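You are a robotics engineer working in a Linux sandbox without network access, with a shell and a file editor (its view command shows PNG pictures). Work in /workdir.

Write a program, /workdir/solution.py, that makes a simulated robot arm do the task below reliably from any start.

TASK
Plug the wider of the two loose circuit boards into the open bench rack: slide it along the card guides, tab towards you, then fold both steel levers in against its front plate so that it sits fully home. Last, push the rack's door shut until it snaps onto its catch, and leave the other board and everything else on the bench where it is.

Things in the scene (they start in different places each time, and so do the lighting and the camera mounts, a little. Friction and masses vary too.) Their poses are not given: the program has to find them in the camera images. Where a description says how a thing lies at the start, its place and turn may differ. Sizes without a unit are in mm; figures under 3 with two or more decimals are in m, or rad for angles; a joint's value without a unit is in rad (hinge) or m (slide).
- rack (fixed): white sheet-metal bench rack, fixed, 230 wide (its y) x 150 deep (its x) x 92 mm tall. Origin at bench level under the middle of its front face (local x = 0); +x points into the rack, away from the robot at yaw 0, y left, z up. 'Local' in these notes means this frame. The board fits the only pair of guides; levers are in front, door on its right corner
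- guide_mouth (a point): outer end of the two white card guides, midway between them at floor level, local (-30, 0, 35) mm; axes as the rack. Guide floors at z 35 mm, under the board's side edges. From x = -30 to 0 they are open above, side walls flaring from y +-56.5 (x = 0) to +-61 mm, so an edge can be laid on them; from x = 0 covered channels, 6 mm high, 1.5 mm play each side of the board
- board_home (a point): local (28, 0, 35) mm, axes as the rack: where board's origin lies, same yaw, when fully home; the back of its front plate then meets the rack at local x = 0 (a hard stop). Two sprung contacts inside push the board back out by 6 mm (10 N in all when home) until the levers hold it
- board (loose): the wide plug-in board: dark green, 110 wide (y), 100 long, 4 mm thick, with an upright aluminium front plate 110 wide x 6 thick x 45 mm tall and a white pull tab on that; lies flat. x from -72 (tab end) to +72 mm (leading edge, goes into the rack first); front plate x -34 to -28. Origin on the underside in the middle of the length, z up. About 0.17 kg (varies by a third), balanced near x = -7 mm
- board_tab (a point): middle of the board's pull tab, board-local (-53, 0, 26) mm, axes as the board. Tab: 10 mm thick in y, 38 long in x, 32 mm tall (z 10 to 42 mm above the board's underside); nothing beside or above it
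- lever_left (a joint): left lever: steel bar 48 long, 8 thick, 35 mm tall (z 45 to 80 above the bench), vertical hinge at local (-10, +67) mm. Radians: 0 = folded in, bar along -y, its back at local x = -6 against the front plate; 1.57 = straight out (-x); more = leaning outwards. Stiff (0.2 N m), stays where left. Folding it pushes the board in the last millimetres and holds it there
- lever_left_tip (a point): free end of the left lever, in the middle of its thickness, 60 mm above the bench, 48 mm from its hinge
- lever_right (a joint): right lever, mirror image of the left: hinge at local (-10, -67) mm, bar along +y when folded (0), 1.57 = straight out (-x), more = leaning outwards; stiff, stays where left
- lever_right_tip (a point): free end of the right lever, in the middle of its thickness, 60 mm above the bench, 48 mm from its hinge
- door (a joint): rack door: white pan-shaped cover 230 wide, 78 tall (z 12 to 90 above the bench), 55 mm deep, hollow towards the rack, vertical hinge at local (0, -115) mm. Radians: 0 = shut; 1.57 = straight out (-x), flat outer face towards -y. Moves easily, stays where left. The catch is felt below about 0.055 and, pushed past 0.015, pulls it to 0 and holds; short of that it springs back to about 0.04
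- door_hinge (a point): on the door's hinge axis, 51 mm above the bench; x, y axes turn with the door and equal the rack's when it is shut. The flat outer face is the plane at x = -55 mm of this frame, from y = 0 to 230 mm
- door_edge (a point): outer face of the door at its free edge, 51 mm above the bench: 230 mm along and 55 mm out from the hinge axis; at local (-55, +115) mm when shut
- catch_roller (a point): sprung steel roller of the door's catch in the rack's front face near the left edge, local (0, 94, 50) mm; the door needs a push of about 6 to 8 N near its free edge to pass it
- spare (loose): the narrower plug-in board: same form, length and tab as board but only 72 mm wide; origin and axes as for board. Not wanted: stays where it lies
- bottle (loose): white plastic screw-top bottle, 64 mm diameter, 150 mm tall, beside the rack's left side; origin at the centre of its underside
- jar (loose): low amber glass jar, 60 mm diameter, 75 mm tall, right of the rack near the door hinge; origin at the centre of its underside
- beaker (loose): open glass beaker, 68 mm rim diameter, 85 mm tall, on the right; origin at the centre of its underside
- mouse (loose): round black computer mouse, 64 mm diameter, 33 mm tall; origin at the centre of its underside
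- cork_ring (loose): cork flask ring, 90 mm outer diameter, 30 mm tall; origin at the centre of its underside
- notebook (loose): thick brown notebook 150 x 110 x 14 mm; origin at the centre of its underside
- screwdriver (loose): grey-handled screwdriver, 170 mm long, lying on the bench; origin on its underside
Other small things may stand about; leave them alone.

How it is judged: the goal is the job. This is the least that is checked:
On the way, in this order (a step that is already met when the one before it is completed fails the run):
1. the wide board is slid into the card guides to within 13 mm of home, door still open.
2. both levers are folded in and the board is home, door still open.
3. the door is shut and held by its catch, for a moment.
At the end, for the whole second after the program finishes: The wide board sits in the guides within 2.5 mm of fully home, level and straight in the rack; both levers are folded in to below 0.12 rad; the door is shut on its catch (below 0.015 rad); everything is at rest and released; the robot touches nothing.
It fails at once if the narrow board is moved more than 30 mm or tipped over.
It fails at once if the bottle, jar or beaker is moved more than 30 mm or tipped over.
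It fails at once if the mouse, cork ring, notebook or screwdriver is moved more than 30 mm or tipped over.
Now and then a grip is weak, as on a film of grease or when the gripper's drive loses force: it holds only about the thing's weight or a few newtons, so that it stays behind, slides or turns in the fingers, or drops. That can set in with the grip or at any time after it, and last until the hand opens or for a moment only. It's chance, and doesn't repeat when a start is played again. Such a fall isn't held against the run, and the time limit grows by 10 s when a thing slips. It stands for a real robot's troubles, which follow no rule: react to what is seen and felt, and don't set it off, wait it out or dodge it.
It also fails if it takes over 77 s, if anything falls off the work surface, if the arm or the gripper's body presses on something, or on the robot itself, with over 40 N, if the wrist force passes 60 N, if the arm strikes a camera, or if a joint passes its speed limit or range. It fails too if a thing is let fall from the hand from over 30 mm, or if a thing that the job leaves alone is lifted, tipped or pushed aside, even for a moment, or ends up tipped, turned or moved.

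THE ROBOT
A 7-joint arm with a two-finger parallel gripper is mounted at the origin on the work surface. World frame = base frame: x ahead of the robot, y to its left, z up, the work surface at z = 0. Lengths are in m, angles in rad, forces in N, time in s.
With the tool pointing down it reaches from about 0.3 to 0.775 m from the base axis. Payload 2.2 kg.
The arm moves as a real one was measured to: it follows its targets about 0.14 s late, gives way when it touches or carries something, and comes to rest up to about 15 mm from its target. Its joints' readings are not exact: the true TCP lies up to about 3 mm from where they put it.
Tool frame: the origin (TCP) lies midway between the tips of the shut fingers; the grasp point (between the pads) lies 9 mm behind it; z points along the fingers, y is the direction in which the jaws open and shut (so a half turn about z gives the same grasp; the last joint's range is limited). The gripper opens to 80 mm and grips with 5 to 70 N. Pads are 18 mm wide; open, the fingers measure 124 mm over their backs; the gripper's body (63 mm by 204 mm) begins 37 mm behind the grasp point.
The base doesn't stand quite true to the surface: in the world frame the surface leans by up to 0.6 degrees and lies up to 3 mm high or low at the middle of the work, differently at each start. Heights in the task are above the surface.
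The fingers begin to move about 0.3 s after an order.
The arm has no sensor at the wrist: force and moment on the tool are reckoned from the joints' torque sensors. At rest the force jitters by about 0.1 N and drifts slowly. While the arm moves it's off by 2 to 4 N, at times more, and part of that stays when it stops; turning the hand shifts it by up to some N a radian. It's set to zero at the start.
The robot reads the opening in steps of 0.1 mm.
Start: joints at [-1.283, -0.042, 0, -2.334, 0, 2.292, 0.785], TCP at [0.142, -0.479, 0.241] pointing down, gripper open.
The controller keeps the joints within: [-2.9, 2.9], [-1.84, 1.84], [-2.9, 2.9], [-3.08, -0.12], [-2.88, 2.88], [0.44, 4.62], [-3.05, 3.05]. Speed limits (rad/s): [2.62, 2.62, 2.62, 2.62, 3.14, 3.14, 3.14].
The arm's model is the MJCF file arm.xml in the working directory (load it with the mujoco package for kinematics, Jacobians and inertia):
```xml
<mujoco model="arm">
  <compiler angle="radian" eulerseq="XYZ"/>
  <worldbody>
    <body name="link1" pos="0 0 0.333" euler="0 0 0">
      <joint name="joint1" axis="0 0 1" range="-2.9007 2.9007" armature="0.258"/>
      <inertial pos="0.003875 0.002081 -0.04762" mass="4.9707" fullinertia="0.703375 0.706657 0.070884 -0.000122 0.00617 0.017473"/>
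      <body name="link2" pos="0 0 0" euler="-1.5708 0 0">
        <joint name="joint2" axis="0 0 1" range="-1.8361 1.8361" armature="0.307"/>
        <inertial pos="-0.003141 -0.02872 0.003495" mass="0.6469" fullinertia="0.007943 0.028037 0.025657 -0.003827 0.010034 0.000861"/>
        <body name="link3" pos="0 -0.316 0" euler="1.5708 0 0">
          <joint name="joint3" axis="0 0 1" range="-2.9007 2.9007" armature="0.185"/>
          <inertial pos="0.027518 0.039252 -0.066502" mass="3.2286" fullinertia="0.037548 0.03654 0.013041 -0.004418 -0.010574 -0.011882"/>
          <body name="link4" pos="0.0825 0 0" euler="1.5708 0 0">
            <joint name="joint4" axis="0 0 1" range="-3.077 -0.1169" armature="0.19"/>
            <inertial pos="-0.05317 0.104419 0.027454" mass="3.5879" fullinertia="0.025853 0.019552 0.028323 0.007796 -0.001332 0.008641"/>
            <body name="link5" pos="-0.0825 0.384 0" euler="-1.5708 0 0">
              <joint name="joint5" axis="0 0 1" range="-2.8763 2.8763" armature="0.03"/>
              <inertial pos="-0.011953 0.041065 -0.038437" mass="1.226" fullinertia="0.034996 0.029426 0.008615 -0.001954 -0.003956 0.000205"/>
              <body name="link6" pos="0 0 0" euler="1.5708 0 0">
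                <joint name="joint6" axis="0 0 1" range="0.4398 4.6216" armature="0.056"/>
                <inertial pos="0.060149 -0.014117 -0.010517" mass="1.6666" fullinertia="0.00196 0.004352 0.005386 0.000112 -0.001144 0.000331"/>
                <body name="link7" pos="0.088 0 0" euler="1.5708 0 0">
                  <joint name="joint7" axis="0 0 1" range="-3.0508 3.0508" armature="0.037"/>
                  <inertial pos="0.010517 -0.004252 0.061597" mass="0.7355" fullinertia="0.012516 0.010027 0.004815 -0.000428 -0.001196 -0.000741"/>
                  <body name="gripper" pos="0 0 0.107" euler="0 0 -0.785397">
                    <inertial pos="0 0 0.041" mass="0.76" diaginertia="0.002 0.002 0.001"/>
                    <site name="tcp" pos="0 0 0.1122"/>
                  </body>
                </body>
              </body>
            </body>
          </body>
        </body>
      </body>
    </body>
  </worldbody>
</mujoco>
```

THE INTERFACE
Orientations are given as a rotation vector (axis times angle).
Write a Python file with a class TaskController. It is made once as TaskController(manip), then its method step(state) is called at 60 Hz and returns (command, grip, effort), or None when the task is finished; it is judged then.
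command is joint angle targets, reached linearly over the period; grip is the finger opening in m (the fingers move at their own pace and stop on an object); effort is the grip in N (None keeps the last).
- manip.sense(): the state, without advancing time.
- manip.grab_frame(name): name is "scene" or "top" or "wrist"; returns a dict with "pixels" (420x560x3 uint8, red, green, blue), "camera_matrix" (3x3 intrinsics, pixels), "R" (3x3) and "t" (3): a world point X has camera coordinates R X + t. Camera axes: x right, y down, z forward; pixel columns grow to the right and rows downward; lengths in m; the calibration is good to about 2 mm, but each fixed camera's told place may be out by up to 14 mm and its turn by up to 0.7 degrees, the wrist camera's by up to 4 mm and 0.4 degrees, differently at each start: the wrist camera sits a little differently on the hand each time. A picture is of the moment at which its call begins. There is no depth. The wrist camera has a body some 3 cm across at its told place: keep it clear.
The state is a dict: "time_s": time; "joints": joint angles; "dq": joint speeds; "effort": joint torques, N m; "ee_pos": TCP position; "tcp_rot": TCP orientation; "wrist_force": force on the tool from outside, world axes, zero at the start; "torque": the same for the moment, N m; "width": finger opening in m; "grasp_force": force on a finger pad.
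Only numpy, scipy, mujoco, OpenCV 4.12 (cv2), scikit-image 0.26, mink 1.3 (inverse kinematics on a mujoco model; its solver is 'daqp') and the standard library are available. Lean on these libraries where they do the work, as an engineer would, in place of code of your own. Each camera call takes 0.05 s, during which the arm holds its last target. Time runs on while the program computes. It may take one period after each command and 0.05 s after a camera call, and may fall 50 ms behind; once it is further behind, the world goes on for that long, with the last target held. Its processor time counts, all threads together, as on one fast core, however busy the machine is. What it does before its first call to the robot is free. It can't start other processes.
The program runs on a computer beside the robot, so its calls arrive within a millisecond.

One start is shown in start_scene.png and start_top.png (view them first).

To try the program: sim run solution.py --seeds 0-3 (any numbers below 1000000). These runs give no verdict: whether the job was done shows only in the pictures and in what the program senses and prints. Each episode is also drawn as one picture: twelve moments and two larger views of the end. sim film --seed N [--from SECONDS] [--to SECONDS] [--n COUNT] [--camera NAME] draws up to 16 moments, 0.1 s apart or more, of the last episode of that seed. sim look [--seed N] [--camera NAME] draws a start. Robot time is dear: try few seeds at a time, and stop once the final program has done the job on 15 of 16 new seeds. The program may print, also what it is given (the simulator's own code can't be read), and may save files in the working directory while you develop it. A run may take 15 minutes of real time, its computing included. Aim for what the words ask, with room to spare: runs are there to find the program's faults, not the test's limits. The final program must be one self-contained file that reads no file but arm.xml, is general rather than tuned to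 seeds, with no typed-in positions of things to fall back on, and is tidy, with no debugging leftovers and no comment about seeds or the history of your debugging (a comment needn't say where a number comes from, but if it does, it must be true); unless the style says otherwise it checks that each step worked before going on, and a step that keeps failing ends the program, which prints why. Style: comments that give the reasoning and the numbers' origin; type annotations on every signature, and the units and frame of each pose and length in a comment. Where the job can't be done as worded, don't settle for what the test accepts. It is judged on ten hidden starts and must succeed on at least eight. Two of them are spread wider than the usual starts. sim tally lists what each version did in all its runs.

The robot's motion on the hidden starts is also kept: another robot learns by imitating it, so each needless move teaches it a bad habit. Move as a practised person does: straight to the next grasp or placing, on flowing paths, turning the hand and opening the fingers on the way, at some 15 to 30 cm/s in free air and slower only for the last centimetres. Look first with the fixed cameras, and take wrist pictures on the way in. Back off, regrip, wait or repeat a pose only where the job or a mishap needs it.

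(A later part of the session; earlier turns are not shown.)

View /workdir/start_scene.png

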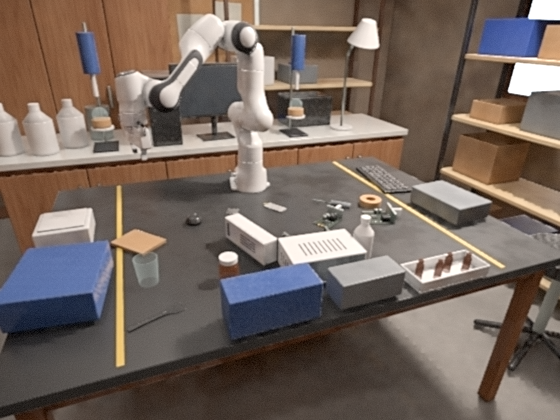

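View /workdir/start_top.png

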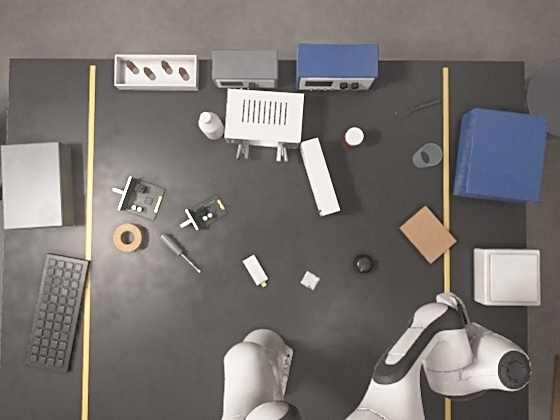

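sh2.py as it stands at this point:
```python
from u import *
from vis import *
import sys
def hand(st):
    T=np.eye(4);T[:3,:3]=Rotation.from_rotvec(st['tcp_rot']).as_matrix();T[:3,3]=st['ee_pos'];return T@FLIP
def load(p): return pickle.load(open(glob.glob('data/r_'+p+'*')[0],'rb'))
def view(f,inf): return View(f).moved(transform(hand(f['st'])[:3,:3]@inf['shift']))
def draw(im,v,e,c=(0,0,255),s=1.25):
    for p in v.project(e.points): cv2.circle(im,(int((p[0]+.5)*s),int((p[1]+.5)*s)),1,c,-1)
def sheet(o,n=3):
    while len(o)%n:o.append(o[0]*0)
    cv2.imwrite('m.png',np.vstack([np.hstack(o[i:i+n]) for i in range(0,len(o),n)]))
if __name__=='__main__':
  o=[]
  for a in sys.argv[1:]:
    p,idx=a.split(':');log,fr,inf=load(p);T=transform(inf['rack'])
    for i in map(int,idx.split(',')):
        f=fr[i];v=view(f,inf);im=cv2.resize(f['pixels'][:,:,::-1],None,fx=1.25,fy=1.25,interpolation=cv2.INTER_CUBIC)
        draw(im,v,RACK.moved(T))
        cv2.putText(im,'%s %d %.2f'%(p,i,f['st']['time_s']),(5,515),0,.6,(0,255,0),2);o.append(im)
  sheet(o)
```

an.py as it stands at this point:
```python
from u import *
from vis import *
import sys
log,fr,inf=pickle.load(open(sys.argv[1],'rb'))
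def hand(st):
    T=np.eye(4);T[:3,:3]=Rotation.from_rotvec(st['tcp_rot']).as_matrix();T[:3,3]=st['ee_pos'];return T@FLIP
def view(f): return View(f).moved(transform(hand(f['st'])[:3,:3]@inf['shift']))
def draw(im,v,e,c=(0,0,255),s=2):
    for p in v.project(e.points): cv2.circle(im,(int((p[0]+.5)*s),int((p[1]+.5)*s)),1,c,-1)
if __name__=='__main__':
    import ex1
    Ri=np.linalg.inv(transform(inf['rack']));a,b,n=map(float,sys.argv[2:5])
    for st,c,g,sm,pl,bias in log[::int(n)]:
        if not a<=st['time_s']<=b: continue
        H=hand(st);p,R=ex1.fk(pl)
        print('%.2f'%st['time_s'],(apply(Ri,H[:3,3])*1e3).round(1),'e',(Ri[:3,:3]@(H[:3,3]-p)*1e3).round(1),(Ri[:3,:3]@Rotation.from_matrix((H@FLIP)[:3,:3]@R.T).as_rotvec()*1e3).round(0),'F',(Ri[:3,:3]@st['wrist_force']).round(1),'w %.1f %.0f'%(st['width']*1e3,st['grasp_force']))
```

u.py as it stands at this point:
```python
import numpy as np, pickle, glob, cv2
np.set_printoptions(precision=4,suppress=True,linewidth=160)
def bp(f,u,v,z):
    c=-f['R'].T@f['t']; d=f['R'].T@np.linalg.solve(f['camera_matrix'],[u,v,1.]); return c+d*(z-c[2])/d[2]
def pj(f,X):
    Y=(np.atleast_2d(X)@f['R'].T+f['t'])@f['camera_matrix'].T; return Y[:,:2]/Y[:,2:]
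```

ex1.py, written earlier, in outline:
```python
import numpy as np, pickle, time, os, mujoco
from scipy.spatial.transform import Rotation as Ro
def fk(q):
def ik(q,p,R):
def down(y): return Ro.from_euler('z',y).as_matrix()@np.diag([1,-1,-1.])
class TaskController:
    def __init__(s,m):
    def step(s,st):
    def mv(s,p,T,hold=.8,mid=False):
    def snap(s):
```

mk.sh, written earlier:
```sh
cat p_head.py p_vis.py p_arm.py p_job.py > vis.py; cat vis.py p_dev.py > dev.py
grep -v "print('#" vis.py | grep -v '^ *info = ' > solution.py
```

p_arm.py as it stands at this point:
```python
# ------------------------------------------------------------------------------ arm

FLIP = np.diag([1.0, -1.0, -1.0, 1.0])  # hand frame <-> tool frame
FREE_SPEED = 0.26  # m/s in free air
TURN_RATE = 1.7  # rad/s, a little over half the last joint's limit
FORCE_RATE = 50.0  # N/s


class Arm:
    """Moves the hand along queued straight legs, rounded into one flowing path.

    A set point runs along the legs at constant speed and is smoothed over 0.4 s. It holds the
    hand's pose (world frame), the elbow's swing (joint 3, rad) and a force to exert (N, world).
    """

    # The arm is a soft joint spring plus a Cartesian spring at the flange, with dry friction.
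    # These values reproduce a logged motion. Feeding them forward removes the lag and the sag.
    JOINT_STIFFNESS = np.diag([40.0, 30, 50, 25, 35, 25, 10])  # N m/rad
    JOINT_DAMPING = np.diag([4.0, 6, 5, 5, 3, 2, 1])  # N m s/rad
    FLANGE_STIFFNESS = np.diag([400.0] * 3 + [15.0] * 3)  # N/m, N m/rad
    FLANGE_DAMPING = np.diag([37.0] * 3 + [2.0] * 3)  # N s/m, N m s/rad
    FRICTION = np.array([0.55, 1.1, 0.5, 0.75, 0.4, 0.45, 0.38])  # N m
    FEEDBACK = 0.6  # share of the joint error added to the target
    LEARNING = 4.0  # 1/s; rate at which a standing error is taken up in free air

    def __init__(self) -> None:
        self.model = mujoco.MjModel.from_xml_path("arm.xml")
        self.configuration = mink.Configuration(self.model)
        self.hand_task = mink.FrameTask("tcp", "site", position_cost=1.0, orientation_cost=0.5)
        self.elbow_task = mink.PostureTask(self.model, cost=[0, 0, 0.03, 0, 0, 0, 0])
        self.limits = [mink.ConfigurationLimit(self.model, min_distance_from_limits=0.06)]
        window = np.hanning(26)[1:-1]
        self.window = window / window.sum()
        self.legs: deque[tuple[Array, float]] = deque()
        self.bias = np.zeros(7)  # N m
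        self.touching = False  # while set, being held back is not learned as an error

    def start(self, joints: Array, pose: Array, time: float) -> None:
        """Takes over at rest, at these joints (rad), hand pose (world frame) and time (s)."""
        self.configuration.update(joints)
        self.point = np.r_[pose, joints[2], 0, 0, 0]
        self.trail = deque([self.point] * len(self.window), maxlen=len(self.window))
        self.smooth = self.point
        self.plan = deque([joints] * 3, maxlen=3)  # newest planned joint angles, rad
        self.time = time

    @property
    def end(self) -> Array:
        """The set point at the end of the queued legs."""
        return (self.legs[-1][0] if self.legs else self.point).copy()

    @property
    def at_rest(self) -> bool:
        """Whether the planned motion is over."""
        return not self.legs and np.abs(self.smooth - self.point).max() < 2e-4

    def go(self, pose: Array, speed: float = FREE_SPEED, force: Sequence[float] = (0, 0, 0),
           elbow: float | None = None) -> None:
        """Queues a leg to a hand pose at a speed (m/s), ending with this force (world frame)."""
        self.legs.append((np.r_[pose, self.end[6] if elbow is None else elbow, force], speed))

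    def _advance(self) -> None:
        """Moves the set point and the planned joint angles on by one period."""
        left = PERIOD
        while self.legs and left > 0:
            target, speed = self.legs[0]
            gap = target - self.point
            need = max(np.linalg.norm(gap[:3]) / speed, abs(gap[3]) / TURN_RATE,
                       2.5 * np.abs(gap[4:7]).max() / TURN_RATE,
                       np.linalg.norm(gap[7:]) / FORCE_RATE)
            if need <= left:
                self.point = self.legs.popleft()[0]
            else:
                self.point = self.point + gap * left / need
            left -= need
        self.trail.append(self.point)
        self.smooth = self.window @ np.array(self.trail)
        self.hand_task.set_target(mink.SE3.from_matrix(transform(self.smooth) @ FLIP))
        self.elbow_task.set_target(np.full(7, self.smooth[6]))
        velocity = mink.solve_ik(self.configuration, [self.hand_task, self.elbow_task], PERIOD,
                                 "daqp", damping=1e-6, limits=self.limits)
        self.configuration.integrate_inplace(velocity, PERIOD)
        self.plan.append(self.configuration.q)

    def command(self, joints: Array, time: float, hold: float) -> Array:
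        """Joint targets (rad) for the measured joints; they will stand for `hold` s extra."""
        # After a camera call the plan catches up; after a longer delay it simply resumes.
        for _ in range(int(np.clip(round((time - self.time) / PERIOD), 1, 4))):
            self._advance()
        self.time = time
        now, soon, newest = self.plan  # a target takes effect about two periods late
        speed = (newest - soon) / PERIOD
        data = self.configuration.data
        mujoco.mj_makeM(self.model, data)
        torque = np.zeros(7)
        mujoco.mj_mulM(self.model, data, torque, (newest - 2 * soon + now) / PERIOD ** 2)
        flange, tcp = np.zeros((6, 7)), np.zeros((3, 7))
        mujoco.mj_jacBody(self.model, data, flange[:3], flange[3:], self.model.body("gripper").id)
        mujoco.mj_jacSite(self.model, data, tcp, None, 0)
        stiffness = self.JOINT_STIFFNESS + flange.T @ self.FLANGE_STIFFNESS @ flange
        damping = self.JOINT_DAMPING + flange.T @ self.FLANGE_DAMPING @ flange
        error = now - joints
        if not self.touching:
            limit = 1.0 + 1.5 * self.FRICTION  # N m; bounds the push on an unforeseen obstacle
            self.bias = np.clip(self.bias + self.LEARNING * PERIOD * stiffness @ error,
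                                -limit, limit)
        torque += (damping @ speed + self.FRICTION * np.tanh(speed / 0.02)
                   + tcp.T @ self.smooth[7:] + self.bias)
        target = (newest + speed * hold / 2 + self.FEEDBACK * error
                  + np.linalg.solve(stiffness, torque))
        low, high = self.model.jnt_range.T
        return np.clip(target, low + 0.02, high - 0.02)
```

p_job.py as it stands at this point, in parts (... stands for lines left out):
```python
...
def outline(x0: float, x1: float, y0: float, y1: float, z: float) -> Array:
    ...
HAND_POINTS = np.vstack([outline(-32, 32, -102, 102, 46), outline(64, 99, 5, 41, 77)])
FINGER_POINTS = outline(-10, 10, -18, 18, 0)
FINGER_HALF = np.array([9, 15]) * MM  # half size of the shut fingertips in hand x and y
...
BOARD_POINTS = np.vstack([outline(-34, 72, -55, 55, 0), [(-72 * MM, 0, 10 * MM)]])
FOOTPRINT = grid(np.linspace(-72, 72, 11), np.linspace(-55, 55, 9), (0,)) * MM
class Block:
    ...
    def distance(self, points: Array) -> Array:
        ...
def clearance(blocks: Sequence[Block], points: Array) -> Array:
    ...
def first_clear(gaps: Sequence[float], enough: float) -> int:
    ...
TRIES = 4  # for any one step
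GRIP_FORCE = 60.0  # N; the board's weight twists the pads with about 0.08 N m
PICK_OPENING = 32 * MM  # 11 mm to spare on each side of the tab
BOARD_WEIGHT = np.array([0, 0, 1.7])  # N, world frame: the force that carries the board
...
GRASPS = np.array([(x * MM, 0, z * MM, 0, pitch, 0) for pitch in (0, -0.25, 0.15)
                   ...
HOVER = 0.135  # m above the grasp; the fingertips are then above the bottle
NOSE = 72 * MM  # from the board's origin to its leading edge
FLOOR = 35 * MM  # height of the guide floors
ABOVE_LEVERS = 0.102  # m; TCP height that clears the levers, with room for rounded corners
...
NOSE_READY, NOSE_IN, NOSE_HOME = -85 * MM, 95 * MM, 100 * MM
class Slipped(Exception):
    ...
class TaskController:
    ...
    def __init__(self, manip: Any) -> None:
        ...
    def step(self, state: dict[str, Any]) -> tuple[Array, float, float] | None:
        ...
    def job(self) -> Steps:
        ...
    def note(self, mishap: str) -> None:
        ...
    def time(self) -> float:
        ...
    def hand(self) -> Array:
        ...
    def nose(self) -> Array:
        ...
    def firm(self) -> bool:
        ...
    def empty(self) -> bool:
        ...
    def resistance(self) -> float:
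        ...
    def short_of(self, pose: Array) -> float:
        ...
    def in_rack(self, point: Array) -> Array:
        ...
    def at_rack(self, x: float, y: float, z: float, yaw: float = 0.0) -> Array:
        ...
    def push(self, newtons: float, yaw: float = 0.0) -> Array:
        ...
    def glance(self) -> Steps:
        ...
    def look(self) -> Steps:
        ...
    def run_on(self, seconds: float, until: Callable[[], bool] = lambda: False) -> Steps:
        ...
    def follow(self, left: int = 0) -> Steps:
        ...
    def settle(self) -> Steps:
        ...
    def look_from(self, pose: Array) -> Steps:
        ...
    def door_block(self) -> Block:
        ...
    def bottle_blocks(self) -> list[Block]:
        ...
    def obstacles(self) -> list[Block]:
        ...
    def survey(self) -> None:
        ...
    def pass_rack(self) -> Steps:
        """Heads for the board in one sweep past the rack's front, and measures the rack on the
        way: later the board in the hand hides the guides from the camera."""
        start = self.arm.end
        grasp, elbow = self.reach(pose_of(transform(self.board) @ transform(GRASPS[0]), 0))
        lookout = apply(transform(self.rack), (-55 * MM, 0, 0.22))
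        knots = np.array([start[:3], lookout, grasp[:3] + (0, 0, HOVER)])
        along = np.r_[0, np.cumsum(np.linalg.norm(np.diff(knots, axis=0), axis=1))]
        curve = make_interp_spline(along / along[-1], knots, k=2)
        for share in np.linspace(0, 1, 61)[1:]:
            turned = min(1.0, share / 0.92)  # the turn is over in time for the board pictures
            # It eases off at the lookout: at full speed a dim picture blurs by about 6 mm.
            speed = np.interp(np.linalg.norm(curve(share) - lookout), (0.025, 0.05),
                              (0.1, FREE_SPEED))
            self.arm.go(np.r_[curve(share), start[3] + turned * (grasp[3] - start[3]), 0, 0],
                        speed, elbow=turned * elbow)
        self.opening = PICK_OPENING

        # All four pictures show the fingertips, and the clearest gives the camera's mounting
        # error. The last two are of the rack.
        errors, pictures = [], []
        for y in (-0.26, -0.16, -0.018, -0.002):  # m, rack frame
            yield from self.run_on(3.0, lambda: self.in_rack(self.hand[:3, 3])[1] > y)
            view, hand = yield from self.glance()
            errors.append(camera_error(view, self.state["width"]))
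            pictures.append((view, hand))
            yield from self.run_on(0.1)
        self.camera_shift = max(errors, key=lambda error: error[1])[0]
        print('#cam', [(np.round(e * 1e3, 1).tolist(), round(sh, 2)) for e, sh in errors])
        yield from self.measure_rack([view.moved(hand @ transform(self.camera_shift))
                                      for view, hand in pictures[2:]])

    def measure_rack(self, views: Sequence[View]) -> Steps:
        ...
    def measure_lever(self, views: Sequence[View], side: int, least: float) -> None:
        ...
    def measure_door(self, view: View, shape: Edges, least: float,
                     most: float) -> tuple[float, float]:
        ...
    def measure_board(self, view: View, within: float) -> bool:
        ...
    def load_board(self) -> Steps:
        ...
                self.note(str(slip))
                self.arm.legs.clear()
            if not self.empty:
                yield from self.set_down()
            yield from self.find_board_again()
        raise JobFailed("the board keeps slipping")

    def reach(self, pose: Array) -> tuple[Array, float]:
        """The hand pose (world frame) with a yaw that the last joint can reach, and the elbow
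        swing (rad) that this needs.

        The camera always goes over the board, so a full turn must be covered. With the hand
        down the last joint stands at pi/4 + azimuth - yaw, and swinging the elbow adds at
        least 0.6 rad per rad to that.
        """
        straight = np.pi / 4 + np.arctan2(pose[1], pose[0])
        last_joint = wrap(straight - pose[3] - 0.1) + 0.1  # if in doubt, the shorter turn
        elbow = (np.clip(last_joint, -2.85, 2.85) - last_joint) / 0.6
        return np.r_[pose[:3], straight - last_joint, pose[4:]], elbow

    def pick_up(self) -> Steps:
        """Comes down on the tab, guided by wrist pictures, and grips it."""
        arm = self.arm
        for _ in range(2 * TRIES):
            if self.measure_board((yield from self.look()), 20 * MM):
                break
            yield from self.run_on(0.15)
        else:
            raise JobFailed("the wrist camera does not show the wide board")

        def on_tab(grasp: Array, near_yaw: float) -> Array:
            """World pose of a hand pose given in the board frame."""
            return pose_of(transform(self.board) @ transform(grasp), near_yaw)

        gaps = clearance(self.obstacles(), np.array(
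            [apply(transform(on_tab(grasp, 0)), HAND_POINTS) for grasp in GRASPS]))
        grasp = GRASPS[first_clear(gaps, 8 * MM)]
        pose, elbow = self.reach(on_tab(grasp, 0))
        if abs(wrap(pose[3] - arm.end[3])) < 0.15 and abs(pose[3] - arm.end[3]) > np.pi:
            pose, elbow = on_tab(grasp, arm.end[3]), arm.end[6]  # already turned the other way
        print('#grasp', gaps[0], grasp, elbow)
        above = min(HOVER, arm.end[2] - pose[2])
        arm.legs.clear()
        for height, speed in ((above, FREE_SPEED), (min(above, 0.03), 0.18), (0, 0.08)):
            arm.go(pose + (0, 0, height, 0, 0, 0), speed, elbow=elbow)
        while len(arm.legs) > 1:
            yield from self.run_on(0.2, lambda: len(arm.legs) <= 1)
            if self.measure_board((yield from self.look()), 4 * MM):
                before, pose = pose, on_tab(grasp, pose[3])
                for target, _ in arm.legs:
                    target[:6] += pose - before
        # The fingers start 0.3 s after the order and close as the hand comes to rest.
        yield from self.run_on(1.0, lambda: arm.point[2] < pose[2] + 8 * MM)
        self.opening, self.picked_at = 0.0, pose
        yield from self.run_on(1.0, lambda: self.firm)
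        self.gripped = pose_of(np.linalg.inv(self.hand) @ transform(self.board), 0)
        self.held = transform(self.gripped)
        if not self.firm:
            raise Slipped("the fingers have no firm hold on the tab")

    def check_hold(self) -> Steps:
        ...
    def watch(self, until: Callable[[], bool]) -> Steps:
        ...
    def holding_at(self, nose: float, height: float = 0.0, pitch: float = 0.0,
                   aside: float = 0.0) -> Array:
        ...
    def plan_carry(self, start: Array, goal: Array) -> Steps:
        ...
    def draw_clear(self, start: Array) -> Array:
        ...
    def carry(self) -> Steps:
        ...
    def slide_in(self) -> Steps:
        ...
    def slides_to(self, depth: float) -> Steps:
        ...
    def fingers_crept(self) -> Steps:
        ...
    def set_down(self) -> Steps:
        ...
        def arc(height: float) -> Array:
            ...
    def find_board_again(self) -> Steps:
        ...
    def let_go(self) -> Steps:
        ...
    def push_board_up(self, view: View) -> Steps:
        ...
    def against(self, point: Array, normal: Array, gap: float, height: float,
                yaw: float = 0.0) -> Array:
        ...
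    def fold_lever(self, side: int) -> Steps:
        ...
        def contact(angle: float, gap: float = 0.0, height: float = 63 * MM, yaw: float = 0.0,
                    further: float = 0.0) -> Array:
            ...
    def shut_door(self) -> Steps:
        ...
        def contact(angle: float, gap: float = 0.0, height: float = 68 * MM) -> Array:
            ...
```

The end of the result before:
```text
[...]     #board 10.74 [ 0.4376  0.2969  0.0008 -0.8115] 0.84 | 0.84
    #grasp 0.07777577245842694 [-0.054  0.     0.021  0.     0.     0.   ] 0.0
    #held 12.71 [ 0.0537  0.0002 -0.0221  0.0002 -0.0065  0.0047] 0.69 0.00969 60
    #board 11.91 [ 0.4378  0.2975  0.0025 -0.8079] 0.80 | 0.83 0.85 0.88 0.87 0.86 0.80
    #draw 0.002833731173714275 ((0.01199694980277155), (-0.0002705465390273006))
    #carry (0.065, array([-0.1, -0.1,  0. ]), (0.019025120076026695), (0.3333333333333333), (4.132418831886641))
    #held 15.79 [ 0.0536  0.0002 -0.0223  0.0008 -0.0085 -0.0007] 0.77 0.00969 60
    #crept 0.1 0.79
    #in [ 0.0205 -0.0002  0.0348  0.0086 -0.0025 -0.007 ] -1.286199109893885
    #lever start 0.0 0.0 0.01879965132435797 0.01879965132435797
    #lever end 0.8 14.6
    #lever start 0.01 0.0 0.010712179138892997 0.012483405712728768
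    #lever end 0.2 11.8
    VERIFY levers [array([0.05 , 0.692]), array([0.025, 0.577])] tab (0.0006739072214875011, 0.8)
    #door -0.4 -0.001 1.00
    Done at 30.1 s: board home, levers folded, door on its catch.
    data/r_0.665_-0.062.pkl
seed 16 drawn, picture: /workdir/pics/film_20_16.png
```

```bash
cd /workdir; python - <<'E'
from sh2 import *
o=[]
for p in ('0.554_-0.094','0.644_-0.093','0.665_-0.062'):
    log,fr,inf=load(p);f=fr[-2];v=view(f,inf)
    r,sh=fit([v],lambda p:RACK_TOP.moved(transform(p)),inf['rack'],np.array([.003,.003,1e-5,.003,1e-5,1e-5]));T=transform(r);print(r-inf['rack'],sh)
    print([np.round(find_setting([v], LEVER, lambda a: T @ lever_frame(d, a), np.arange(-.1, .5, .02), MM), 3) for d in (1, -1)])
    im=cv2.resize(f['pixels'][:,:,::-1],None,fx=3.5,fy=3.5,interpolation=cv2.INTER_CUBIC)
    for d in (1,-1):draw(im,v,LEVER.moved(T@lever_frame(d,0)),s=3.5)
    draw(im,v,RACK_TOP.moved(T),s=3.5);draw(im,v,BOARD.moved(T@transform((.028,0,.035))),(0,255,0),3.5);o.append(im[100:700])
sheet(o,1)
E
```

View /workdir/m.png

```text
[-0.0006  0.001   0.      0.0006 -0.      0.    ] 1.0
[array([0.04 , 0.538]), array([0.019, 0.692])]
[-0.001   0.0001 -0.      0.0014 -0.      0.    ] 0.9
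[array([0.046, 0.5  ]), array([0.024, 0.462])]
[-0.      0.0009  0.     -0.0006 -0.     -0.    ] 0.9666666666666667
[array([0.047, 0.808]), array([0.025, 0.615])]
```

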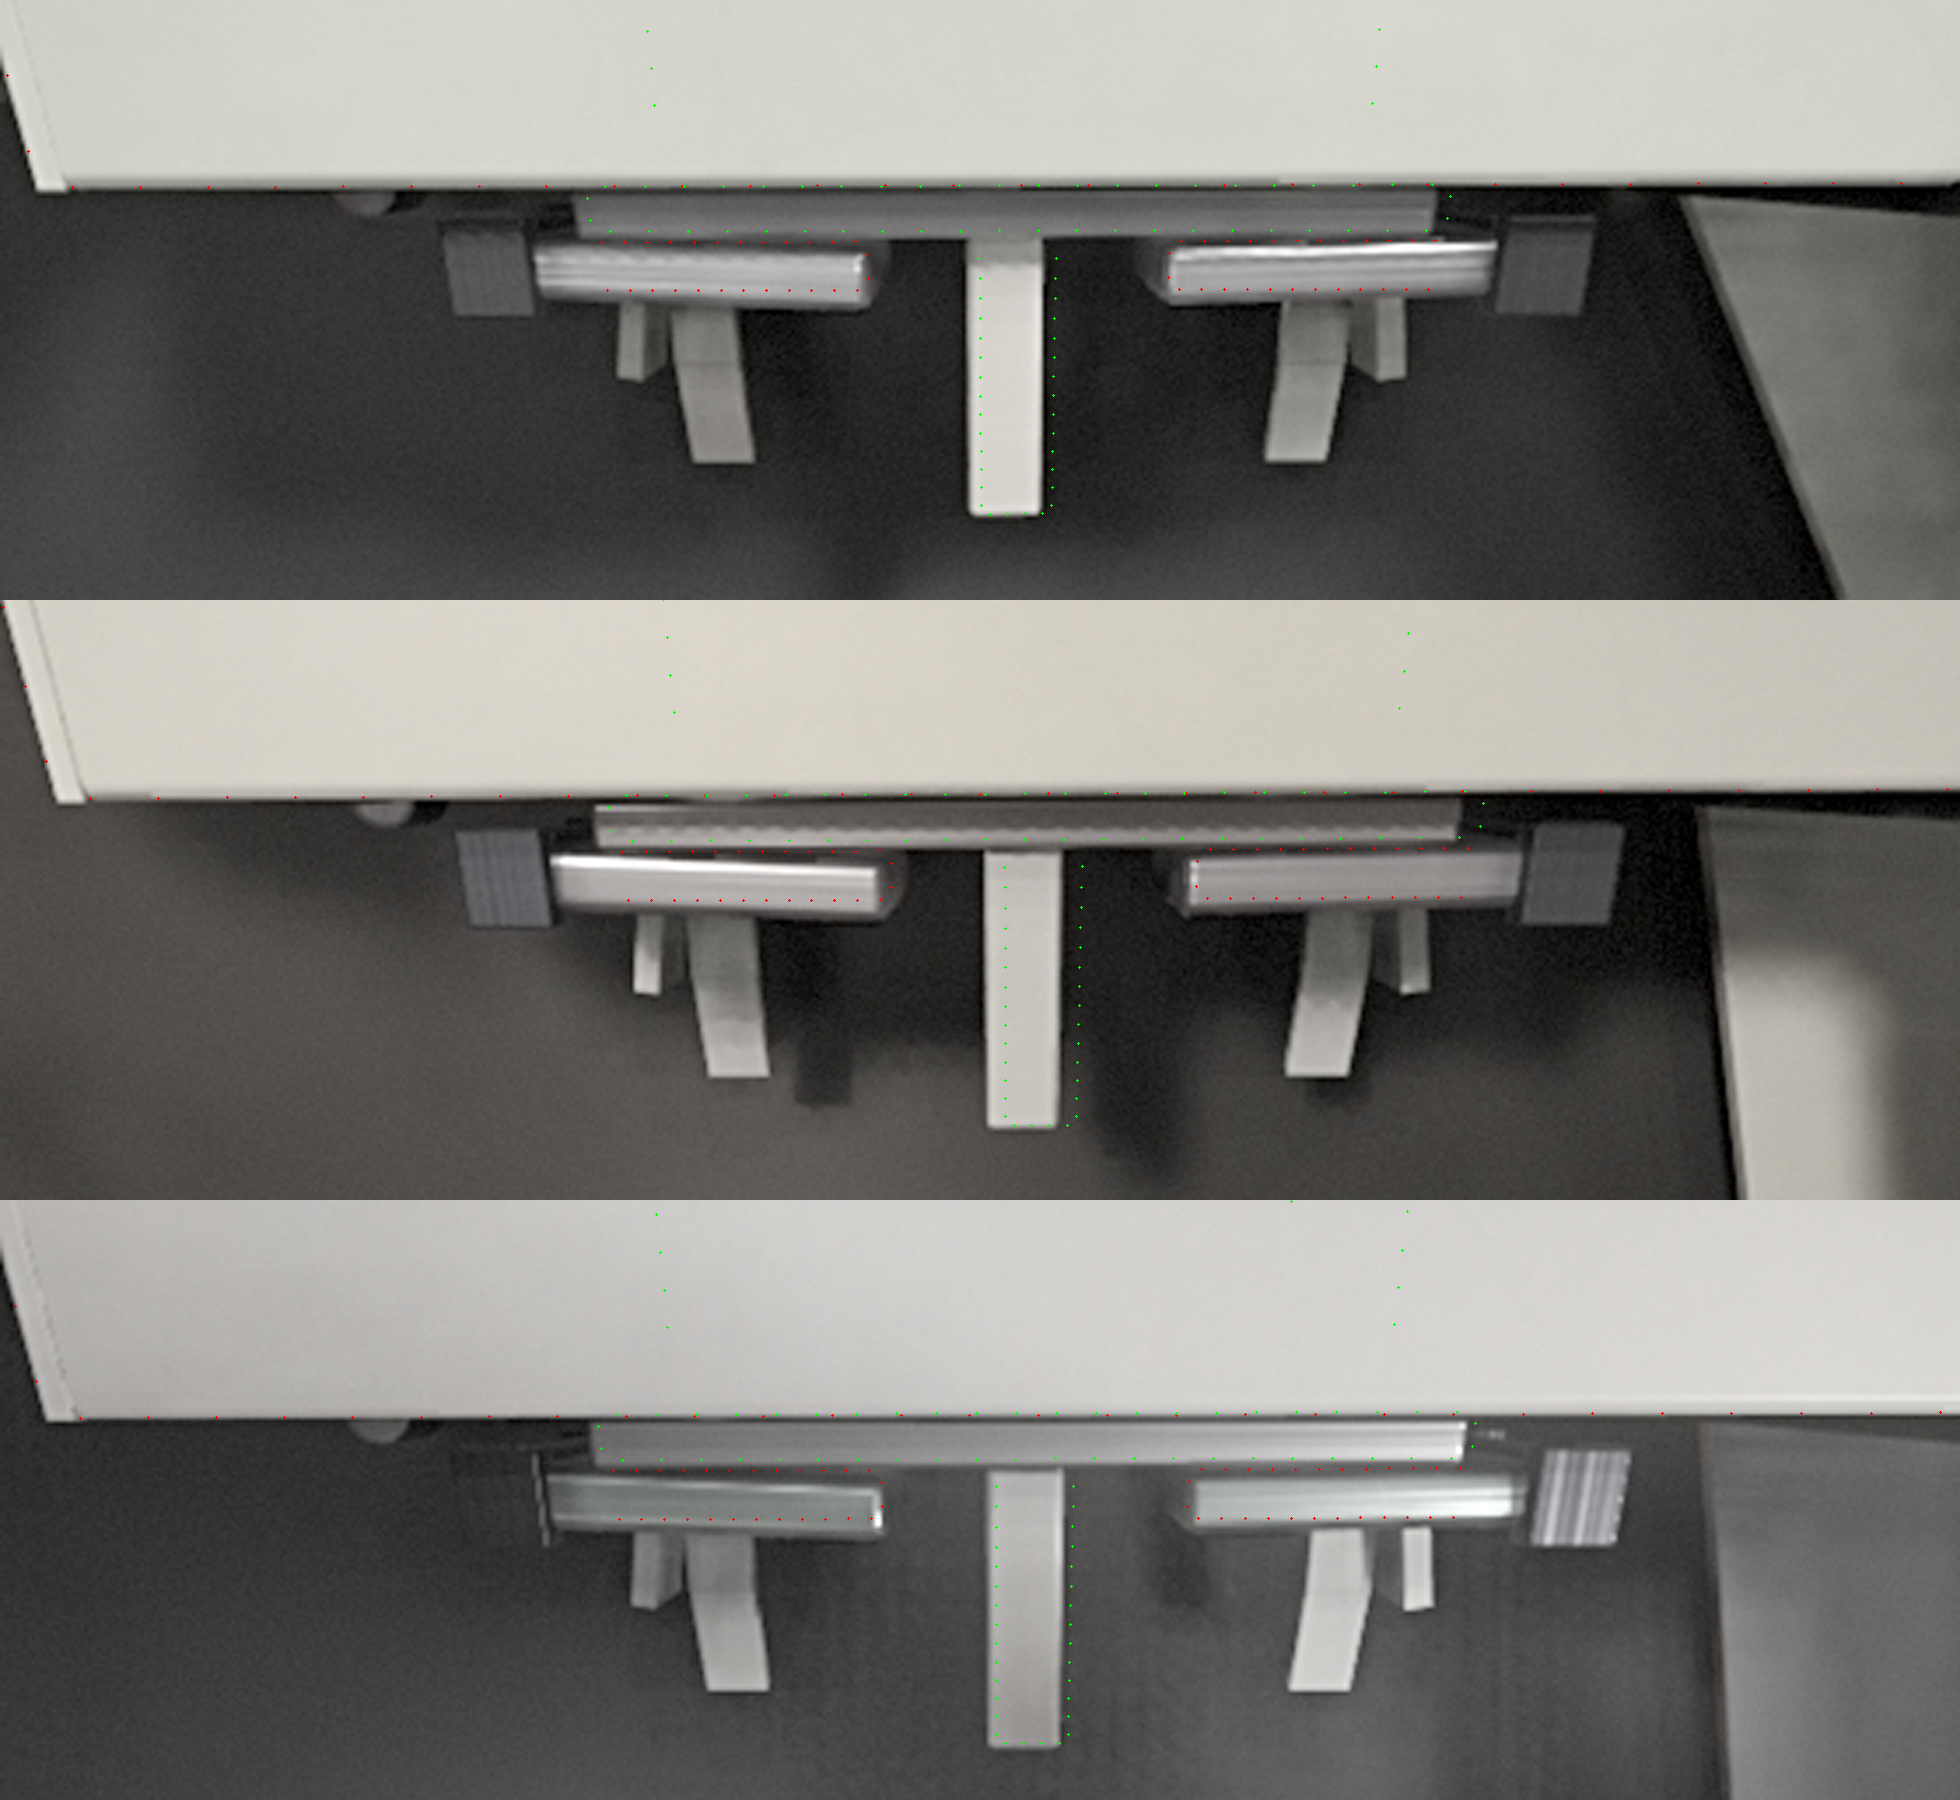

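```bash
cd /workdir; python an.py data/r_0.665_-0.062.pkl 6.95 7.9 2; sim film --seed 16 --from 6.9 --to 8.0 --n 12 --camera wrist
python - <<'E'
def rep(s,a,b):
    assert s.count(a)==1,(s.count(a),a);return s.replace(a,b)
s=open('p_arm.py').read()
s=rep(s,'''        self.elbow_task = mink.PostureTask(self.model, cost=[0, 0, 0.03, 0, 0, 0, 0])
        self.limits = [mink.ConfigurationLimit(self.model, min_distance_from_limits=0.06)]
''','''        # The elbow is steered only gently: near the base joints 5 and 7 line up, and then it
        # must be free to give way, or the wrist would spin.
        self.elbow_task = mink.PostureTask(self.model, cost=[0, 0, 0.012, 0, 0, 0, 0])
        speeds = {f"joint{i}": 2.3 if i == 7 else 1.5 for i in range(1, 8)}  # rad/s
        self.limits = [mink.ConfigurationLimit(self.model, min_distance_from_limits=0.06),
                       mink.VelocityLimit(self.model, speeds)]
''')
s=rep(s,"damping=1e-6","damping=4e-4")
open('p_arm.py','w').write(s)
E
sh mk.sh
cat > t_ik2.py <<'E'
from u import *
from vis import *
import ex1
def run(name,legs):
    q0=np.array([-1.283,-.042,0,-2.334,0,2.292,.785]);a=Arm();p,R=ex1.fk(q0);a.start(q0,np.r_[p,-1.283,0,0],0)
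    for P,v,e in legs:a.go(np.array(P,float),v,elbow=e)
    mx=np.zeros(7);ma=np.zeros(7);E=np.zeros(2);lo=q0;hi=q0
    while not a.at_rest:
        a._advance();mx=np.maximum(mx,abs(a.plan[2]-a.plan[1])*60);ma=np.maximum(ma,abs(a.plan[2]-2*a.plan[1]+a.plan[0])*3600);p,R=ex1.fk(a.plan[2]);T=transform(a.smooth)@FLIP
        E=np.maximum(E,[np.linalg.norm(p-T[:3,3])*1e3,Rotation.from_matrix(R@T[:3,:3].T).magnitude()*1e3]);lo=np.minimum(lo,a.plan[2]);hi=np.maximum(hi,a.plan[2])
    print(name,'v',mx.round(1),'a',ma.max().round(0),'err',E.round(1),'end',a.plan[2].round(2),'q4min %.2f q7 %.2f %.2f'%(lo[3],lo[6],hi[6]))
for r in (.28,.34,.42,.5):
  run('lean %.2f'%r,[([.45,0,.2,.06,0,0],.26,0),([r,.02,.15,.06,-.3,-.02],.26,0),([r,.02,.02,.06,-.3,-.02],.18,0),([r,.02,.08,.06,-.3,0],.18,0),([r-.02,.02,.07,0,0,0.01],.2,0),([r+.18,0,.056,0,0.02,0.01],.1,0)])
  run('roll %.2f'%r,[([.45,0,.2,.06,0,0],.26,0),([r,.02,.15,.06,0,.3],.26,0),([r,.02,.02,.06,0,.3],.18,0),([r,.02,.08,.06,0,.3],.18,0),([.36,.02,.07,0,0,0.01],.2,0),([.55,0,.056,0,0.02,0.01],.1,0)])
c=TaskController(None)
for x,y in ((.38,.1),(.55,.3),(.62,.42)):
  for d in (-2.44,-2.47):
    g,e=c.reach(np.array([x,y,.021,np.arctan2(y,x)+d,0,0]))
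    run('turn %.2f %.2f e%.2f'%(x,g[3],e),[([.55,-.1,.22,-1.283+(g[3]+1.283)*.6,0,0],.26,e*.6),(g+(0,0,.135,0,0,0),.26,e),(g,.15,e),(g+(0,0,.065,0,0,0),.15,e),([.36,-.1,.07,0,0,0],.22,0),([.55,-.1,.056,0,0,0],.1,0)])
E
python t_ik2.py
```

View /workdir/pics/part_1_16.png

```text
6.95 [-238.6  380.5   65.7] e [ 1.6  2.1 -0.2] [ 0. -2.  2.] F [ 1.6 -0.2 -0. ] w 9.7 60
6.98 [-238.7  380.2   71.7] e [1.4 2.2 0.8] [ 1. -2.  2.] F [ 1.3 -0.3 -1.7] w 9.7 60
7.02 [-239.   379.4   77.1] e [1.1 2.3 1.6] [ 1. -3.  1.] F [ 2.1  0.6 -0.8] w 9.7 60
7.05 [-239.2  377.8   81.8] e [0.8 2.5 2.2] [ 1. -3.  1.] F [ 0.5  1.  -2.9] w 9.7 60
7.13 [-239.2  368.8   89.4] e [0.2 2.8 3.2] [ 1. -2.  1.] F [ 1.7  0.4 -0.2] w 9.9 19
7.17 [-239.1  363.4   90.8] e [0.  3.  3.4] [ 0. -1.  1.] F [-0.4  1.6 -1.4] w 9.7 60
7.20 [-239.1  356.9   91.1] e [-0.3  2.8  3. ] [-1. -0.  1.] F [ 0.6  1.3 -0.4] w 9.7 60
7.23 [-238.8  349.7   90.8] e [-0.4  2.2  2.1] [-1.  0.  1.] F [ 1.  -0.3 -0.9] w 9.7 60
7.27 [-238.4  342.3   90.4] e [-0.3  1.2  0.9] [-1.  1.  1.] F [ 0.1 -0.9 -2.6] w 9.7 60
7.30 [-237.9  335.4   90.6] e [-0.2 -0.1 -0.5] [-2.  1.  1.] F [ 3.2 -0.6 -4.9] w 9.7 60
7.33 [-237.5  329.5   91.7] e [-0.  -1.5 -1.9] [-2.  2.  1.] F [ 0.3 -1.1 -3.8] w 9.7 60
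7.37 [-237.1  325.    94.1] e [ 0.3 -2.6 -3.1] [-2.  2.  0.] F [ 1.  -2.5 -4.5] w 9.7 60
7.40 [-236.6  322.1   97.9] e [ 0.6 -3.2 -3.9] [-2.  2. -0.] F [ 0.9 -1.5 -4.4] w 9.7 60
7.43 [-236.2  320.7  103.1] e [ 0.9 -3.4 -4.2] [-1.  1. -0.] F [ 2.7 -1.6 -2.3] w 9.7 60
7.47 [-236.   320.5  109.4] e [ 1.1 -3.  -4. ] [-1.  0. -0.] F [ 0.6  0.3 -3.9] w 9.7 60
7.50 [-236.   321.   116.5] e [ 1.1 -2.2 -3.4] [ 0. -1.  0.] F [ 1.4 -1.  -3.3] w 10.0 5
7.53 [-236.3  321.7  124. ] e [ 0.8 -1.4 -2.5] [ 1. -1.  2.] F [ 0.8 -2.4 -3. ] w 10.0 5
7.57 [-236.6  322.4  131.7] e [ 0.5 -0.7 -1.5] [ 2. -2.  3.] F [ 1.2 -0.7 -1.5] w 10.0 5
7.60 [-237.   322.9  139.4] e [ 0.1 -0.1 -0.5] [ 2. -2.  4.] F [ 1.5 -1.4 -1.7] w 10.0 5
7.63 [-237.2  323.3  146.9] e [-0.2  0.2  0.5] [ 2. -2.  5.] F [ 1.4  1.2 -3.5] w 10.0 5
7.67 [-237.1  323.4  154. ] e [-0.6  0.3  1.5] [ 2. -2.  5.] F [-0.6 -0.2 -1.5] w 10.0 5
7.70 [-236.6  323.6  160.4] e [-1.2  0.2  2.3] [ 2. -2.  5.] F [ 0.2 -0.2  0.2] w 10.0 5
7.73 [-235.5  324.   165.7] e [-2.   0.3  2.9] [ 2. -2.  5.] F [-1.2 -0.3  0.6] w 10.0 5
7.77 [-233.5  324.7  169.8] e [-2.8  0.3  3.3] [ 2. -2.  3.] F [ 0.1 -1.6 -0.6] w 10.0 5
7.80 [-230.2  325.8  172.9] e [-3.4  0.5  3.6] [ 2. -2.  2.] F [-0.8 -0.8  0.6] w 11.0 0
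7.83 [-225.6  327.1  174.9] e [-3.7  0.7  4. ] [ 3. -3.  0.] F [-0.3 -1.6  0.4] w 12.0 0
7.87 [-220.   328.6  176. ] e [-3.8  0.8  4.2] [ 4. -4. -0.] F [ 0.1 -0.2  2.3] w 12.5 0
7.90 [-213.7  330.1  176.4] e [-3.6  0.9  4.2] [ 4. -4. -1.] F [ 0.9  1.2 -0.3] w 12.8 0
picture: /workdir/pics/part_1_16.png
lean 0.28 v [1.5 1.3 1.5 1.1 1.5 1.4 1.8] a 148.0 err [69.3 74.3] end [ 0.    0.29  0.   -2.51  0.03  2.78  0.76] q4min -3.02 q7 0.69 2.59
roll 0.28 v [1.5 1.  1.5 0.8 1.5 0.9 1.7] a 104.0 err [ 7.6 19. ] end [-0.    0.46 -0.   -2.2   0.02  2.64  0.77] q4min -3.02 q7 -0.40 0.79
lean 0.34 v [1.5 1.3 1.5 1.2 1.5 1.5 1.6] a 135.0 err [44.9 74.3] end [-0.    0.4  -0.   -2.3   0.02  2.69  0.76] q4min -3.02 q7 0.58 1.28
roll 0.34 v [1.5 0.7 1.5 0.7 1.5 0.6 1.7] a 82.0 err [2.8 6.6] end [-0.    0.46 -0.   -2.2   0.02  2.64  0.77] q4min -2.86 q7 -0.23 0.79
lean 0.42 v [1.5 0.8 1.5 0.8 1.5 1.4 1.3] a 65.0 err [2.1 6.8] end [-0.    0.57 -0.   -2.    0.02  2.55  0.77] q4min -2.85 q7 0.69 1.18
roll 0.42 v [1.1 0.6 1.1 0.6 1.5 0.7 1.6] a 33.0 err [0.5 1.7] end [-0.    0.46 -0.   -2.2   0.02  2.64  0.77] q4min -2.82 q7 -0.03 0.79
lean 0.50 v [0.7 0.6 0.4 0.5 0.4 1.3 0.3] a 6.0 err [0.1 0.2] end [-0.    0.76 -0.   -1.65  0.01  2.38  0.77] q4min -2.74 q7 0.69 0.90
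roll 0.50 v [0.7 0.6 0.1 0.7 1.2 0.6 1.2] a 7.0 err [0.  0.3] end [-0.    0.46 -0.   -2.2   0.02  2.64  0.77] q4min -2.82 q7 0.13 0.79
turn 0.38 -2.18 e-0.63 v [1.5 1.5 1.5 0.7 1.5 1.3 2.3] a 136.0 err [67.8 71. ] end [-2.03 -1.78  1.6  -2.07  1.77  1.5  -0.17] q4min -2.86 q7 -0.38 2.99
turn 0.38 4.07 e0.30 v [1.5 0.6 1.5 0.6 1.  0.5 1.5] a 72.0 err [ 4.4 16.5] end [-0.18  0.48  0.   -2.18 -0.    2.65  0.61] q4min -2.82 q7 -2.99 0.79
turn 0.55 -1.94 e-0.63 v [0.9 0.5 0.3 0.7 0.4 0.4 1.4] a 8.0 err [0.1 0.1] end [-0.18  0.48  0.   -2.18 -0.    2.65  0.61] q4min -2.79 q7 0.52 2.97
turn 0.55 4.31 e0.30 v [0.5 0.4 0.2 0.6 0.3 0.3 1.4] a 7.0 err [0.1 0.1] end [-0.18  0.48  0.   -2.18 -0.    2.65  0.61] q4min -2.79 q7 -2.90 0.79
turn 0.62 -1.84 e-0.63 v [0.8 0.7 0.2 1.1 0.3 0.6 1.2] a 6.0 err [0.1 0.1] end [-0.18  0.48  0.   -2.18 -0.    2.65  0.61] q4min -2.79 q7 0.52 2.98
turn 0.62 4.41 e0.30 v [0.5 0.6 0.2 1.1 0.2 0.5 1.5] a 7.0 err [0.1 0.1] end [-0.18  0.48  0.   -2.18 -0.    2.65  0.61] q4min -2.79 q7 -2.90 0.79
```

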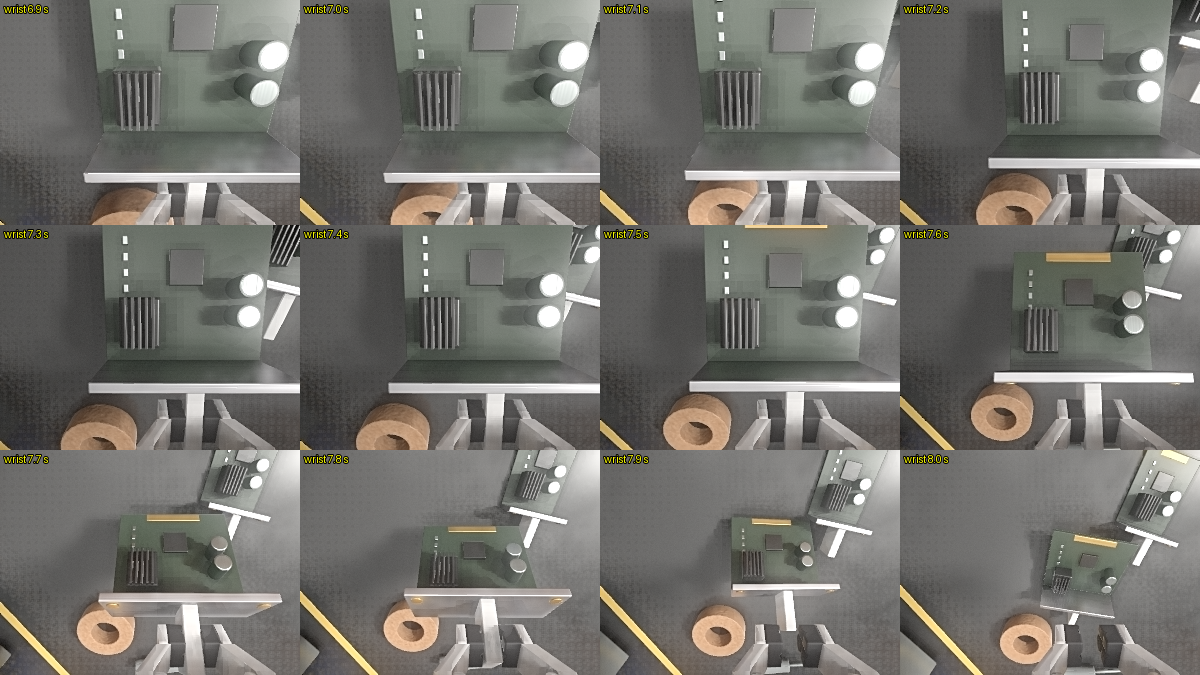

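```bash
cd /workdir; python - <<'E'
def rep(s,a,b):
    assert s.count(a)==1,(s.count(a),a);return s.replace(a,b)
def between(s,a,b,new):
    i=s.index(a);j=s.index(b,i);return s[:i]+new+s[j:]
s=open('p_arm.py').read()
s=between(s,'        # The elbow is steered','        speeds =','''        # Swinging the elbow turns joints 3 and 5 against each other. Both are steered, and only
        # gently, because each loses its say where it lines up with joint 1 or joint 7.
        self.elbow_task = mink.PostureTask(self.model, cost=[0, 0, 0.008, 0, 0.008, 0, 0])
''')
s=rep(s,"self.elbow_task.set_target(np.full(7, self.smooth[6]))","self.elbow_task.set_target(self.smooth[6] * np.array([0, 0, 1, 0, -1.25, 0, 0]))")
open('p_arm.py','w').write(s)
s=open('p_job.py').read()
s=between(s,'    def reach(self','    def pick_up','''    def reach(self, grasp: Array) -> tuple[Array, Array, float]:
        """For a hand pose on the tab (world frame): the same with a yaw that the last joint can
        reach, the upright pose that hovers above it, and the elbow swing (rad) it needs.

        The camera always goes over the board, so a full turn must be covered. With the hand
        down, the last joint stands at pi/4 + azimuth - yaw, which leaves a gap at half a turn.
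        Low down, swinging the elbow shifts that by at least 0.6 rad per rad and fills the gap;
        so the last of such a turn is left for the descent.
        """
        straight = np.pi / 4 + np.arctan2(grasp[1], grasp[0])
        last_joint = wrap(straight - grasp[3])
        easy = np.clip(last_joint, -2.88, 2.88)
        hover = np.r_[grasp[:2], grasp[2] + HOVER, straight - easy, 0, 0]
        return np.r_[grasp[:3], straight - last_joint, grasp[4:]], hover, (easy - last_joint) / 0.6

''')
s=rep(s,"grasp, elbow = self.reach(pose_of(transform(self.board) @ transform(GRASPS[0]), 0))","_, hover, elbow = self.reach(self.on_tab(GRASPS[0], 0))")
s=rep(s,"grasp[:3] + (0, 0, HOVER)])","hover[:3]])")
s=rep(s,"turned * (grasp[3] - start[3])","turned * (hover[3] - start[3])")
s=between(s,'''
        def on_tab(''','''        while len(arm.legs) > 1:''','''        gaps = clearance(self.obstacles(), np.array(
            [apply(transform(self.on_tab(grasp, 0)), HAND_POINTS) for grasp in GRASPS]))
        grasp = GRASPS[first_clear(gaps, 8 * MM)]
        pose, hover, elbow = self.reach(self.on_tab(grasp, 0))
        same_way = self.on_tab(grasp, arm.end[3])
        if abs(same_way[3] - pose[3]) > np.pi and abs(same_way[3] - arm.end[3]) < 0.33:
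            # In the middle of the gap either way round will do, so keep to the one begun.
            pose, hover[3], elbow = same_way, arm.end[3], -elbow
        print('#grasp', gaps[0], grasp, elbow)
        hover[2] = min(hover[2], arm.end[2])
        arm.legs.clear()
        if hover[2] > pose[2] + 0.03:
            arm.go(hover, elbow=elbow)
            arm.go(pose + (0, 0, 0.03, 0, 0, 0), 0.18)
        arm.go(pose, 0.08, elbow=elbow)
''')
s=rep(s,"before, pose = pose, on_tab(grasp, pose[3])","before, pose = pose, self.on_tab(grasp, pose[3])")
s=rep(s,"    def reach(self",'''    def on_tab(self, grasp: Array, near_yaw: float) -> Array:
        """World pose, with its yaw near the given one, of a hand pose in the board frame."""
        return pose_of(transform(self.board) @ transform(grasp), near_yaw)

    def reach(self''')
s=rep(s,"yield from self.run_on(1.0, lambda: arm.point[2] < pose[2] + 8 * MM)","yield from self.run_on(1.0, lambda: np.linalg.norm((arm.point - arm.end)[:3]) < 8 * MM)")
open('p_job.py','w').write(s)
s=open('t_ik2.py').read()
s=s.replace("([r,.02,.15,.06,-.3,-.02],.26,0),","([r,.02,.15,.06,0,0],.26,0),([r,.02,.05,.06,-.3,-.02],.18,0),").replace("([r,.02,.15,.06,0,.3],.26,0),","([r,.02,.15,.06,0,0],.26,0),([r,.02,.05,.06,0,.3],.18,0),").replace("([r-.02,.02,.07","([max(r-.02,.32),.02,.07").replace("(.28,.34,.42,.5)","(.34,.38,.42,.5)")
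s=s.replace("((.38,.1),(.55,.3),(.62,.42))","((.35,.05),(.38,.1),(.43,.15),(.55,.3),(.62,.42))").replace("(-2.44,-2.47)","(-2.35,-2.36)").replace("g,e=c.reach","g,h,e=c.reach").replace("(g[3]+1.283)","(h[3]+1.283)").replace("(g+(0,0,.135,0,0,0),.26,e),(g,.15,e)","(h,.26,e),(g+(0,0,.03,0,0,0),.18,e),(g,.08,e)")
open('t_ik2.py','w').write(s)
E
sh mk.sh; python t_ik2.py
```

```text
lean 0.34 v [1.5 1.4 1.5 0.8 1.5 1.5 1.6] a 180.0 err [11.  29.6] end [-0.01  0.4   0.01 -2.3   0.01  2.69  0.77] q4min -3.02 q7 0.62 0.93
roll 0.34 v [1.5 1.  1.5 0.8 1.5 0.6 1.7] a 133.0 err [22.5 26.1] end [-0.01  0.46  0.01 -2.2   0.01  2.64  0.77] q4min -2.91 q7 -0.24 0.79
lean 0.38 v [1.5 1.2 1.5 0.7 1.5 1.5 1.1] a 115.0 err [3.  9.4] end [-0.01  0.48  0.01 -2.16  0.01  2.62  0.77] q4min -2.94 q7 0.69 0.95
roll 0.38 v [1.5 0.8 1.5 0.7 1.5 0.6 1.7] a 72.0 err [ 4.3 11.5] end [-0.01  0.46  0.01 -2.2   0.01  2.64  0.77] q4min -2.83 q7 -0.03 0.79
lean 0.42 v [0.9 0.9 0.9 0.5 0.6 1.5 0.5] a 15.0 err [0.2 0.5] end [-0.01  0.57  0.01 -2.    0.01  2.55  0.77] q4min -2.82 q7 0.69 0.86
roll 0.42 v [1.3 0.6 1.2 0.6 1.5 0.7 1.7] a 22.0 err [0.2 0.8] end [-0.01  0.46  0.01 -2.2   0.01  2.64  0.77] q4min -2.82 q7 0.09 0.80
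lean 0.50 v [0.7 0.8 0.2 0.5 0.1 1.3 0.2] a 6.0 err [0.1 0.1] end [-0.01  0.76  0.01 -1.65  0.01  2.38  0.78] q4min -2.74 q7 0.69 0.81
roll 0.50 v [0.7 0.8 0.6 0.7 1.  0.5 1. ] a 6.0 err [0.1 0.2] end [-0.01  0.46  0.01 -2.2   0.01  2.64  0.77] q4min -2.82 q7 0.30 0.81
turn 0.35 -2.21 e-0.43 v [1.5 0.9 1.5 0.8 1.5 0.7 2.1] a 91.0 err [ 5.5 25.2] end [-0.18  0.48  0.   -2.18 -0.    2.65  0.61] q4min -2.87 q7 0.51 2.99
turn 0.35 4.07 e0.43 v [1.5 0.9 1.5 0.7 1.5 0.7 1.6] a 121.0 err [ 5.6 25.7] end [-0.18  0.48  0.   -2.18 -0.    2.65  0.61] q4min -2.87 q7 -2.99 0.79
turn 0.38 -2.09 e-0.43 v [1.5 0.7 1.3 0.7 1.4 0.6 2.1] a 33.0 err [1.1 3.2] end [-0.18  0.48  0.   -2.18 -0.    2.65  0.61] q4min -2.82 q7 0.51 2.99
turn 0.38 4.18 e0.43 v [1.5 0.7 1.3 0.6 1.4 0.6 1.5] a 33.0 err [1.2 3.3] end [-0.18  0.48  0.   -2.18 -0.    2.65  0.61] q4min -2.82 q7 -2.99 0.79
turn 0.43 -2.01 e-0.43 v [1.1 0.6 0.5 0.5 1.  0.5 2.2] a 11.0 err [0.1 0.3] end [-0.18  0.48  0.   -2.18 -0.    2.65  0.61] q4min -2.80 q7 0.51 2.90
turn 0.43 4.26 e0.43 v [0.5 0.6 0.5 0.5 1.  0.5 1.4] a 8.0 err [0.1 0.3] end [-0.18  0.48  0.   -2.18 -0.    2.65  0.61] q4min -2.80 q7 -2.89 0.79
turn 0.55 -1.85 e-0.43 v [0.8 0.4 0.3 0.7 0.4 0.4 1.4] a 7.0 err [0.1 0.1] end [-0.18  0.48  0.   -2.18 -0.    2.65  0.61] q4min -2.79 q7 0.51 2.83
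turn 0.55 4.42 e0.43 v [0.5 0.4 0.3 0.6 0.3 0.3 1.4] a 7.0 err [0.1 0.1] end [-0.18  0.48  0.   -2.18 -0.    2.65  0.61] q4min -2.79 q7 -2.83 0.79
turn 0.62 -1.75 e-0.43 v [0.7 0.6 0.3 1.1 0.2 0.5 1.1] a 6.0 err [0.1 0.1] end [-0.18  0.48  0.   -2.18 -0.    2.65  0.61] q4min -2.79 q7 0.51 2.91
turn 0.62 4.52 e0.43 v [0.5 0.6 0.3 1.1 0.2 0.5 1.6] a 8.0 err [0.1 0.1] end [-0.18  0.48  0.   -2.18 -0.    2.65  0.61] q4min -2.79 q7 -2.91 0.79
```

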